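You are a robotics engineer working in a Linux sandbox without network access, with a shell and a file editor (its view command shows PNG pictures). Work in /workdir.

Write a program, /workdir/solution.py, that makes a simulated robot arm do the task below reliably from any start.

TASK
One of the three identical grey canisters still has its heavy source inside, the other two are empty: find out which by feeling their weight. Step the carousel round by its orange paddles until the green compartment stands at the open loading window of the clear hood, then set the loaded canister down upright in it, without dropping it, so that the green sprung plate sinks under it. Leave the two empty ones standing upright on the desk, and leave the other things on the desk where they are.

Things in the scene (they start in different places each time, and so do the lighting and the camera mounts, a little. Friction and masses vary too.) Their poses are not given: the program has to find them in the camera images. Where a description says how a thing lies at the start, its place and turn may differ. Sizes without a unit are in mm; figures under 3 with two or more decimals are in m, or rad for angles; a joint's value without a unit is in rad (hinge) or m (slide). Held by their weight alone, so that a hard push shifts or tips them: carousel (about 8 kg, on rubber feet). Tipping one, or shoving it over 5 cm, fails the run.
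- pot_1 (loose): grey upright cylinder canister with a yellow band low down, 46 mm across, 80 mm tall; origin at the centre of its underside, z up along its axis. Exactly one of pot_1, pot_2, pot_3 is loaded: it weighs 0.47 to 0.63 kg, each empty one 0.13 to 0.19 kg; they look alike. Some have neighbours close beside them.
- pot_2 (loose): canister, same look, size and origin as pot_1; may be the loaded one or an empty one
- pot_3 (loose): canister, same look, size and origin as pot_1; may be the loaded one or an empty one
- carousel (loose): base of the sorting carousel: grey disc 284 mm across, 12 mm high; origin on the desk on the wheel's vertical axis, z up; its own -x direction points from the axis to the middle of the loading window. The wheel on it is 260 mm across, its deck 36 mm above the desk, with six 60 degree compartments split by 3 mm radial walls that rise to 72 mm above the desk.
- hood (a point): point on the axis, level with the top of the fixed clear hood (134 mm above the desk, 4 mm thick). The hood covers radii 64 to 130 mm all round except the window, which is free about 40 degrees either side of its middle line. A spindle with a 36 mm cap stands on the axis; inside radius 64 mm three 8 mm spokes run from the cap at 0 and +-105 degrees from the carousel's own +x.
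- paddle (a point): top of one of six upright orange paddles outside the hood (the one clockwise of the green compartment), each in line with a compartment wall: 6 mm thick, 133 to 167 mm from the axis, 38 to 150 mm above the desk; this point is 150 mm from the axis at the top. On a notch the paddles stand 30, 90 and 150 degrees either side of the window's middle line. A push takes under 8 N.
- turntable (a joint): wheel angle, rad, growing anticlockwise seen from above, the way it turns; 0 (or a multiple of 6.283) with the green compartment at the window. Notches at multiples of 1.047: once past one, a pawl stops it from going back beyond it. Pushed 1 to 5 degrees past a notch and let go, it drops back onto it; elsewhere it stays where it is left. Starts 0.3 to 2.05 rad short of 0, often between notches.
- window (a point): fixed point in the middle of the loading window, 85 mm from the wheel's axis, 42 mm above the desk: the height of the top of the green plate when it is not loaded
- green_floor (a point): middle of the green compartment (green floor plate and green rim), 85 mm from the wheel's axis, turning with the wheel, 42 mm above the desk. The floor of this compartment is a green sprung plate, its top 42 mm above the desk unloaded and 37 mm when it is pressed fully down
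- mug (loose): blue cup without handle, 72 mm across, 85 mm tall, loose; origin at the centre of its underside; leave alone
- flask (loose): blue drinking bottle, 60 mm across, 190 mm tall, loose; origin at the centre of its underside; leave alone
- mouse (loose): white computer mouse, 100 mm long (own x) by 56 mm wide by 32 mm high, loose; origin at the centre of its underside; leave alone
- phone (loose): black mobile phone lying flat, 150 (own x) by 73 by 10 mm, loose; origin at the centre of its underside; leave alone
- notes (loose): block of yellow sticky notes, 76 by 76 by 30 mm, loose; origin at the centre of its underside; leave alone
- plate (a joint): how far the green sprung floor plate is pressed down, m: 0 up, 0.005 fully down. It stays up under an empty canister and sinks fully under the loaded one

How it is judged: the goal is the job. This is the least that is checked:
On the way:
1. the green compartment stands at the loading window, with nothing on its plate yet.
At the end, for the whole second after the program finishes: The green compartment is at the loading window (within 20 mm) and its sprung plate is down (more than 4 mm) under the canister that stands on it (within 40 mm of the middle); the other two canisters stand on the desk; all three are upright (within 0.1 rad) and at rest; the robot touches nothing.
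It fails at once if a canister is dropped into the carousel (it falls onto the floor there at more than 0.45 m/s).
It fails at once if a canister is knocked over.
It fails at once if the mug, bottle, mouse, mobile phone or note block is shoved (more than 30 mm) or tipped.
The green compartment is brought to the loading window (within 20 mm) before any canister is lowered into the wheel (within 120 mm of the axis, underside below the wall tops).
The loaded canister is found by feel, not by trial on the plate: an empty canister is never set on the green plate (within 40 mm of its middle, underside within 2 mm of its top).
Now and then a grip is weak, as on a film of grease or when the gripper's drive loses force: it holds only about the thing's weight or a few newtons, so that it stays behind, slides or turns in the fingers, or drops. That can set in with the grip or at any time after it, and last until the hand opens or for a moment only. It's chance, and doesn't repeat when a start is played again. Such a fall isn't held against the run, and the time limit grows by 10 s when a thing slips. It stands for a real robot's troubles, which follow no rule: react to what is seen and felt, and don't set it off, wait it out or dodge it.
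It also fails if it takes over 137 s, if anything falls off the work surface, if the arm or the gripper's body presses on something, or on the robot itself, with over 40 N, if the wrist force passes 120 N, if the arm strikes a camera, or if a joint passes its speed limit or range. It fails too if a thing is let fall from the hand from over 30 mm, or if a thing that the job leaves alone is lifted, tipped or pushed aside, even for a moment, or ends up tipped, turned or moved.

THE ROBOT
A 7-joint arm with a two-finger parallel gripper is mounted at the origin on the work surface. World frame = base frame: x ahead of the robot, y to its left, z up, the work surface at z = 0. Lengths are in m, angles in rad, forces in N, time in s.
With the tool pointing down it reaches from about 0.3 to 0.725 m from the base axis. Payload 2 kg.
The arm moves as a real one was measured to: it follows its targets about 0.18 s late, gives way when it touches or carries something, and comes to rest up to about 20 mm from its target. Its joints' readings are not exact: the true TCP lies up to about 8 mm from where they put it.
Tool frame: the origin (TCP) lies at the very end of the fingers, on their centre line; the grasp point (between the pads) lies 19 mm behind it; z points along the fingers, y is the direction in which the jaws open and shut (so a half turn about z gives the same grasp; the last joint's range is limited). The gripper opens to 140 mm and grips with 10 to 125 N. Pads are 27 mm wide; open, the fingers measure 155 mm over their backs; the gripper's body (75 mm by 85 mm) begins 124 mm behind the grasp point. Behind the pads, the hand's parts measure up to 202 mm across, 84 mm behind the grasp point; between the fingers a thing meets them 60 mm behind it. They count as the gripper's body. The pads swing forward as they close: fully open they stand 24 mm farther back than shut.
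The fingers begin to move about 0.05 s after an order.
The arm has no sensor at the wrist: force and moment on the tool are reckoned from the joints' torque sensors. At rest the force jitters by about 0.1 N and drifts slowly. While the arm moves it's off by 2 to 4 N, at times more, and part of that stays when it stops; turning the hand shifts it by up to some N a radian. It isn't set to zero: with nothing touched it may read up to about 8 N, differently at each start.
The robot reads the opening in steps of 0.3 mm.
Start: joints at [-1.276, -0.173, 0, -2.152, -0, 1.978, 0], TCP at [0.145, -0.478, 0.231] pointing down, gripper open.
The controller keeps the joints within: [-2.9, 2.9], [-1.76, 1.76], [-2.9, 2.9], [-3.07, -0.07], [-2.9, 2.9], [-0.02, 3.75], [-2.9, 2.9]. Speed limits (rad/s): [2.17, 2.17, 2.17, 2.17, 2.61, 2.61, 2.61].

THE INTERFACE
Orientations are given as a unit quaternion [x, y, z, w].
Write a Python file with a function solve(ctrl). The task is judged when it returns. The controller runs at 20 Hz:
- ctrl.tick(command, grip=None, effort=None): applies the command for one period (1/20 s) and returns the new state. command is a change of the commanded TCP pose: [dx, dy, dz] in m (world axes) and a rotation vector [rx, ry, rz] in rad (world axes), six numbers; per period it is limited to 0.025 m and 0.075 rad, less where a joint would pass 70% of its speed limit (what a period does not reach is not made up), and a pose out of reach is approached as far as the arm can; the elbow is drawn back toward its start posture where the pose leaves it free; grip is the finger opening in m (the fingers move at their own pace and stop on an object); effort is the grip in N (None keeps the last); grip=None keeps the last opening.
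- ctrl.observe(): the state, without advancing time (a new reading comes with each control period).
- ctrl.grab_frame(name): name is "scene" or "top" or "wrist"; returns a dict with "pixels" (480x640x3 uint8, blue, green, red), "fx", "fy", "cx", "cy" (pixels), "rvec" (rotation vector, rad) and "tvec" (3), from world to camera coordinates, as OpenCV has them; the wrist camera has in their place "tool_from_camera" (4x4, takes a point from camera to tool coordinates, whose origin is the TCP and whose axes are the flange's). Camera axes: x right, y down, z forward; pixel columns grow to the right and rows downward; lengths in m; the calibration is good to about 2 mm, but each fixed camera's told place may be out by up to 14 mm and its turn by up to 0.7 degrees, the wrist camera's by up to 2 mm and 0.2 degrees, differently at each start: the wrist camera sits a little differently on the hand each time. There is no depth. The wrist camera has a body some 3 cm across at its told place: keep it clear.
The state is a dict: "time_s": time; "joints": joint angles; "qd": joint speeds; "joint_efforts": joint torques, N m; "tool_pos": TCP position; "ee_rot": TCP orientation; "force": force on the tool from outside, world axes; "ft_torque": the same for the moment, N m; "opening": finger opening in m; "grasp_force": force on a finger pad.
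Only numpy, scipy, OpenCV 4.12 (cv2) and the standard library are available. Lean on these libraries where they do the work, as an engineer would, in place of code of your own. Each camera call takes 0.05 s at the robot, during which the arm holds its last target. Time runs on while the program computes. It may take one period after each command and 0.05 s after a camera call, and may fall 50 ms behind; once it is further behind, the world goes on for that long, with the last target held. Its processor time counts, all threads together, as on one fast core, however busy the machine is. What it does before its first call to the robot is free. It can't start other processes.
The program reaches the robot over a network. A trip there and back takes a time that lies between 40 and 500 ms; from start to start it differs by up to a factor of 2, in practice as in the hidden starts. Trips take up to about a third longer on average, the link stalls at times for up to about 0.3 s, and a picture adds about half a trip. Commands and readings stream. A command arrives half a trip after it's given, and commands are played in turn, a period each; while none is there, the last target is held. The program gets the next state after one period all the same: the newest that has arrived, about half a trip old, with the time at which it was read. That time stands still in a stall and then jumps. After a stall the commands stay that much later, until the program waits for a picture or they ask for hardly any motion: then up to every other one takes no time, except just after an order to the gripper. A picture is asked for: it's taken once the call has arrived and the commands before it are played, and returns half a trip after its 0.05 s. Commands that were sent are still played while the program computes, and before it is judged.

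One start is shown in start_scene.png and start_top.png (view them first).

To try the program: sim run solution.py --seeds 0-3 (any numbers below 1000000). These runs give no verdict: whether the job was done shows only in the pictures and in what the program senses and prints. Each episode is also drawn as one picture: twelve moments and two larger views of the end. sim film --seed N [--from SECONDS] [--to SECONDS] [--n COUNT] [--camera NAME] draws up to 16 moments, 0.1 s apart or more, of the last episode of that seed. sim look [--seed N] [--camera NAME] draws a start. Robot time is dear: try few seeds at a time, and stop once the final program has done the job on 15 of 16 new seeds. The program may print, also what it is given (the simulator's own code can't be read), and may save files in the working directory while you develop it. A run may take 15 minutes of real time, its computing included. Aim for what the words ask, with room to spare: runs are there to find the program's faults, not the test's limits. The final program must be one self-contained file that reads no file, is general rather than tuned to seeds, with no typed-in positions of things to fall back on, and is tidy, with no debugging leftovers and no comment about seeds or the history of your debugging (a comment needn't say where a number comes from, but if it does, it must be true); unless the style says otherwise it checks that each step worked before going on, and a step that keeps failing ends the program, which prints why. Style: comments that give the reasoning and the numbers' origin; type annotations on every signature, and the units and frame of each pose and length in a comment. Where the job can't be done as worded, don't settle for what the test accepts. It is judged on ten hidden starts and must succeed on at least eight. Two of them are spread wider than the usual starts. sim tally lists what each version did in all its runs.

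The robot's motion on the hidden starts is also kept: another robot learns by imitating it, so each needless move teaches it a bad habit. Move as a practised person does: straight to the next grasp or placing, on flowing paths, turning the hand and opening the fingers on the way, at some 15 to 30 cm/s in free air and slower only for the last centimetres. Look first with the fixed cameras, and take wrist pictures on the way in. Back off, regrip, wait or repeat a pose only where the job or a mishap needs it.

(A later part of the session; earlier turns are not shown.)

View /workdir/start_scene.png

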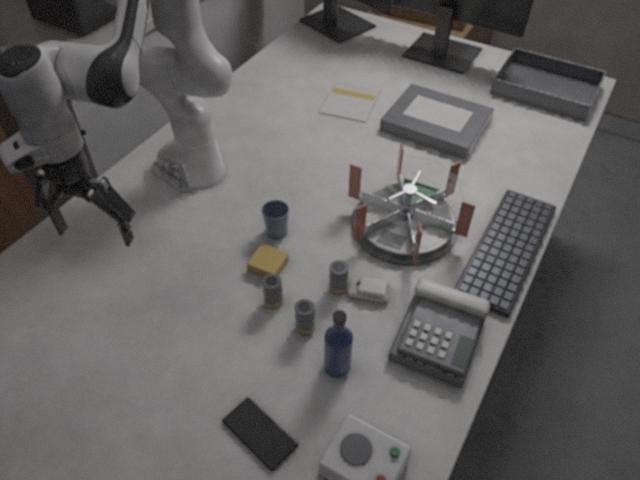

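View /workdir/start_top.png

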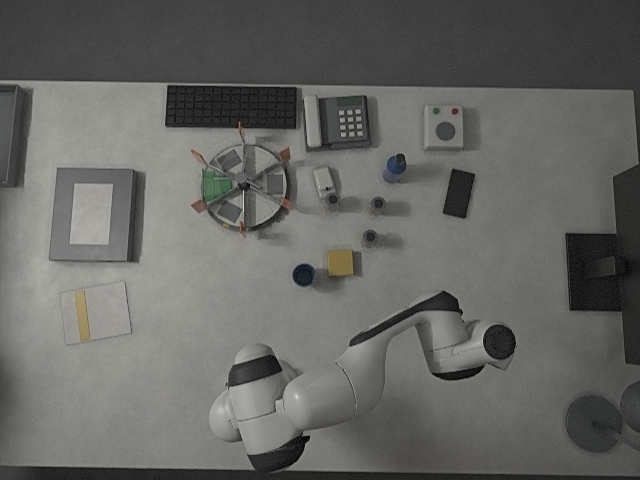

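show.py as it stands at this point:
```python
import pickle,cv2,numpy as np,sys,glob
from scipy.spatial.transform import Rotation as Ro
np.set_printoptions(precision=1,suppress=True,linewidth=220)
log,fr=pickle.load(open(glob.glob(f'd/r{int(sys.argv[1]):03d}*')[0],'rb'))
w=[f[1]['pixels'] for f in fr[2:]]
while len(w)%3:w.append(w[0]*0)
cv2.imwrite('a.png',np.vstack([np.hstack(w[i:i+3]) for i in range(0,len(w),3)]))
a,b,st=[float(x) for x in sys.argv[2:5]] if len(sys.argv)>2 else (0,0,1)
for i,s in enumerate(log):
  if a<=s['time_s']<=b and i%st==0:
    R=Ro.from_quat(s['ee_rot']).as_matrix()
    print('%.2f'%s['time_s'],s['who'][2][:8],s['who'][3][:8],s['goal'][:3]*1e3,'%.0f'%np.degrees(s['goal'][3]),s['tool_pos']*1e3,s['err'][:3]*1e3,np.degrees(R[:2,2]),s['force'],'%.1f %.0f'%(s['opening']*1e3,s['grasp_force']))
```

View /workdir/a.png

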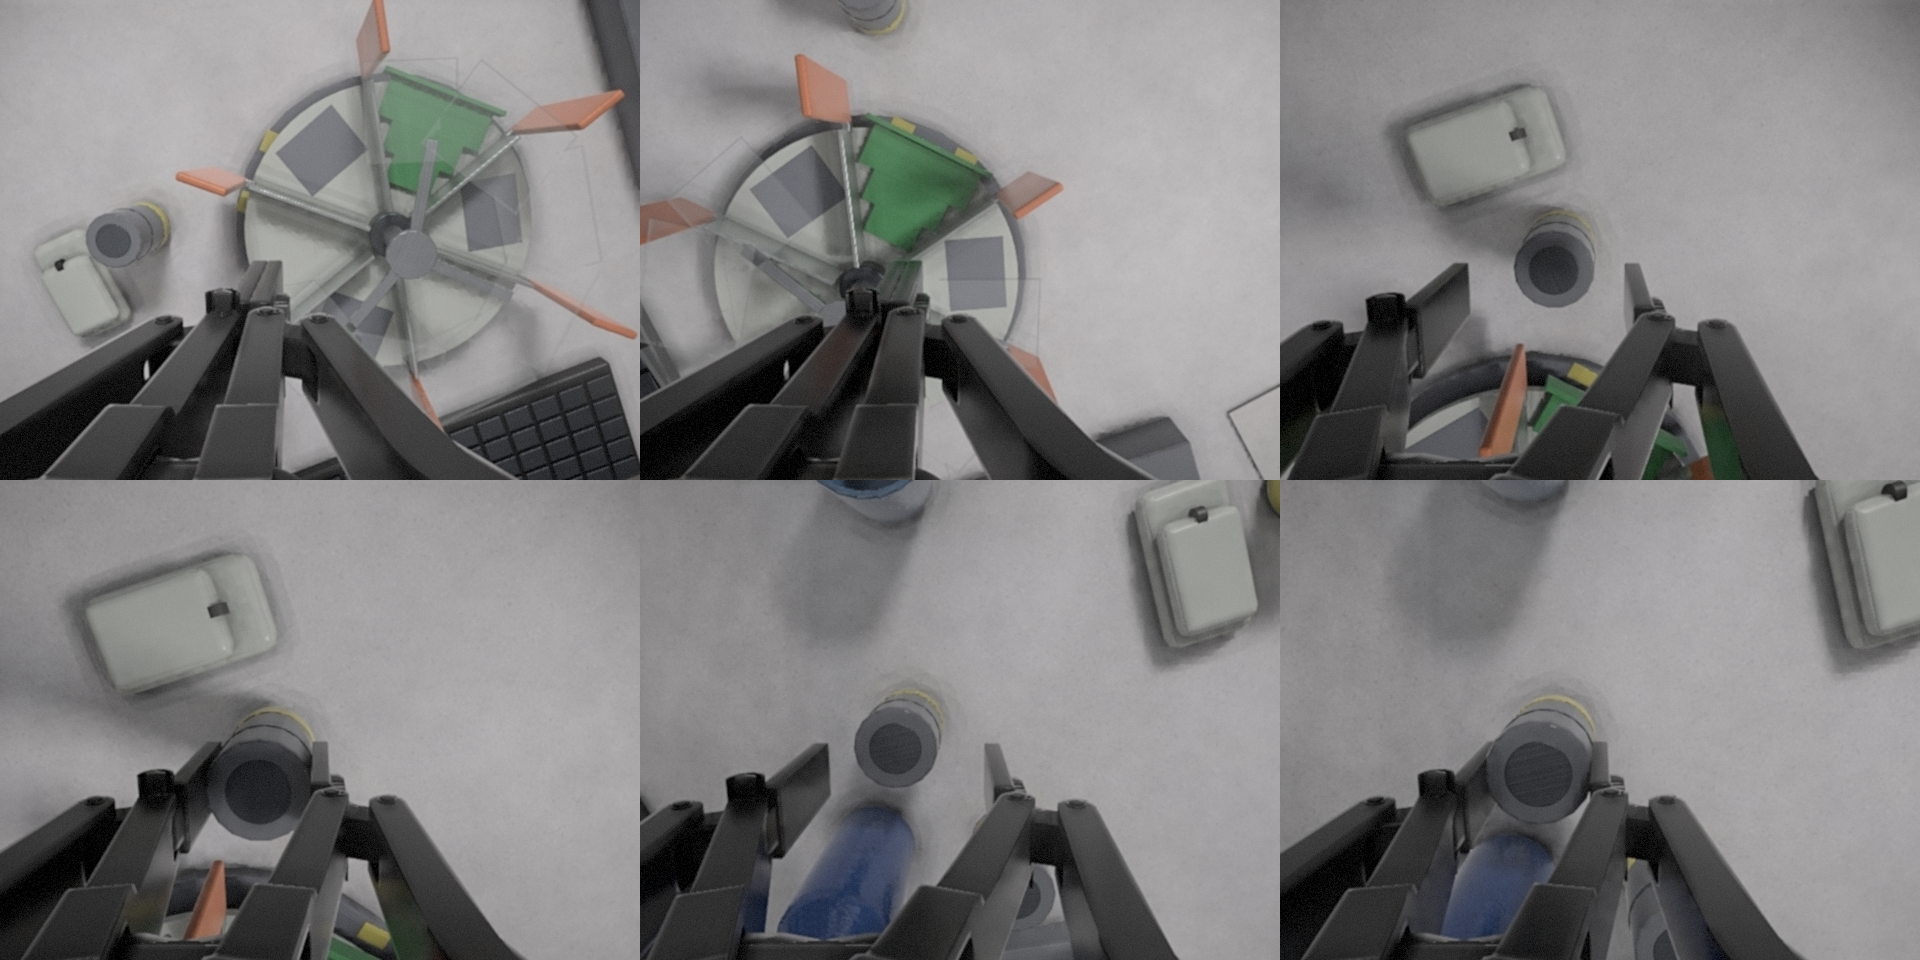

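```bash
cd /workdir; python3 show.py 2 27.3 40 1; sim film --seed 1 --from 27.4 --to 30.4 --n 16 --camera wrist; sim tally
```

```text
27.31 picture lift [ 576.  -296.6   64. ] -16 [ 579.  -293.1   56.7] [-0.3 -2.8 -5.8] [-0.4  0.5] [ 2.4 -0.9 -8.9] 43.6 51
27.35 picture lift [ 576.  -296.6   64. ] -16 [ 578.9 -293.2   56.7] [-0.3 -2.8 -5.8] [-0.4  0.5] [ 2.3 -0.8 -8.2] 43.6 51
27.41 picture lift [ 576.  -296.6   64. ] -16 [ 578.9 -293.1   56.7] [-0.3 -2.8 -5.8] [-0.4  0.5] [ 2.1 -0.2 -8.9] 43.6 51
27.45 picture lift [ 576.  -296.6   64. ] -16 [ 578.8 -293.1   56.6] [-0.3 -2.8 -5.8] [-0.4  0.5] [ 2.4 -0.4 -9.3] 43.6 51
27.50 picture lift [ 576.  -296.6   64. ] -16 [ 578.8 -293.1   56.6] [-0.3 -2.8 -5.8] [-0.4  0.5] [ 2.  -0.6 -9.1] 43.6 51
27.56 picture lift [ 576.  -296.6   64. ] -16 [ 578.8 -293.1   56.6] [-0.3 -2.8 -5.8] [-0.4  0.5] [ 2.3 -0.7 -9.1] 43.6 51
28.23 travel load [ 576.  -296.6   64.4] -16 [ 578.8 -293.2   57.1] [-0.3 -2.8 -5.8] [-0.4  0.5] [ 3.2 -1.3 -6.2] 43.6 41
28.28 travel load [ 576.  -296.6   65.6] -16 [ 579.1 -293.4   58.1] [ 0.1 -2.3 -6.7] [-0.4  0.5] [ 3.2 -0.4 -5.8] 43.6 40
28.32 travel load [ 576.  -296.6   68.3] -16 [ 579.3 -293.4   58.9] [ 0.5 -1.9 -7.5] [-0.3  0.5] [ 3.2 -0.5 -6.1] 43.6 39
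28.38 travel load [ 576.  -296.6   72.5] -16 [ 579.3 -293.4   59.6] [ 0.9 -1.6 -8. ] [-0.3  0.5] [ 3.3 -1.  -5.7] 43.6 38
28.43 travel load [ 576.  -296.6   78.6] -16 [ 579.3 -293.4   60.3] [ 1.2 -1.3 -8.3] [-0.3  0.5] [ 2.5 -1.5 -5.1] 44.0 32
28.48 travel load [ 576.  -296.6   86.5] -16 [ 579.4 -293.5   60.8] [ 1.5 -1.1 -8.5] [-0.3  0.5] [ 2.6 -1.3 -4.5] 44.0 31
28.53 travel load [ 576.  -296.5   96. ] -16 [ 579.4 -293.5   61.1] [ 1.7 -0.9 -8.6] [-0.2  0.5] [ 2.2 -1.1 -5. ] 44.0 31
28.57 travel load [ 575.7 -296.2  106.5] -16 [ 579.4 -293.5   61.3] [ 1.9 -0.7 -8.6] [-0.2  0.4] [ 2.5 -1.1 -4.9] 44.0 31
28.63 travel load [ 575.  -294.9  117. ] -16 [ 579.4 -293.5   61.4] [ 2.1 -0.6 -8.6] [-0.2  0.4] [ 2.5 -0.9 -5.2] 44.0 31
28.68 travel load [ 573.8 -292.7  126.8] -16 [ 579.4 -293.5   61.4] [ 2.2 -0.5 -8.6] [-0.2  0.4] [ 2.6 -0.7 -5.5] 44.0 31
28.73 travel load [ 572.1 -289.6  135.6] -16 [ 579.4 -293.5   61.4] [ 2.4 -0.4 -8.5] [-0.2  0.4] [ 2.6 -1.  -5.7] 44.0 31
28.78 travel load [ 569.9 -285.6  143.2] -15 [ 579.2 -293.5   61.7] [ 2.5 -0.3 -8.5] [-0.2  0.5] [ 3.5 -1.4 -5.4] 44.0 30
28.83 travel load [ 567.2 -280.7  149.7] -14 [ 578.9 -293.4   62.6] [ 2.5 -0.2 -8.5] [-0.3  0.5] [ 2.8 -0.4 -6.5] 44.0 30
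28.88 travel load [ 564.  -275.1  154.9] -13 [ 578.5 -293.3   64.5] [ 2.6 -0.1 -8.5] [-0.3  0.5] [ 3.1  0.6 -6.8] 44.0 29
28.93 travel load [ 560.5 -268.6  159. ] -13 [ 578.  -293.2   67.9] [ 2.5  0.  -8.5] [-0.4  0.6] [ 3.1  1.5 -7.5] 44.0 26
28.98 travel load [ 556.5 -261.4  162. ] -11 [ 577.5 -293.    73.1] [ 2.5  0.2 -8.5] [-0.4  0.6] [ 3.3  0.9 -5.6] 44.0 23
29.02 travel load [ 552.  -253.3  164. ] -10 [ 577.3 -292.7   79. ] [ 2.4  0.3 -8.5] [-0.5  0.7] [ 2.8  2.3 -4.2] 44.0 17
29.08 travel load [ 546.9 -244.2  164.8] -9 [ 577.4 -293.4   90.2] [ 2.3  0.6 -8.5] [-0.5  0.7] [ 3.4  1.1 -2.9] 25.8 0
picture: /workdir/pics/part_0_1.png
version 1, cap.py: 1 runs, on seeds 0; peak wrist force 0 N, highest fall 0 mm, largest shift of a thing to be left alone 0 mm
version 2, fly.py: 1 runs, on seeds 1; peak wrist force 2 N, highest fall 0 mm, largest shift of a thing to be left alone 0 mm
version 3, dev.py: 1 runs, on seeds 1; peak wrist force 12 N, highest fall 0 mm, largest shift of a thing to be left alone 0 mm
The program as it stands hasn't run.
```

View /workdir/pics/part_0_1.png

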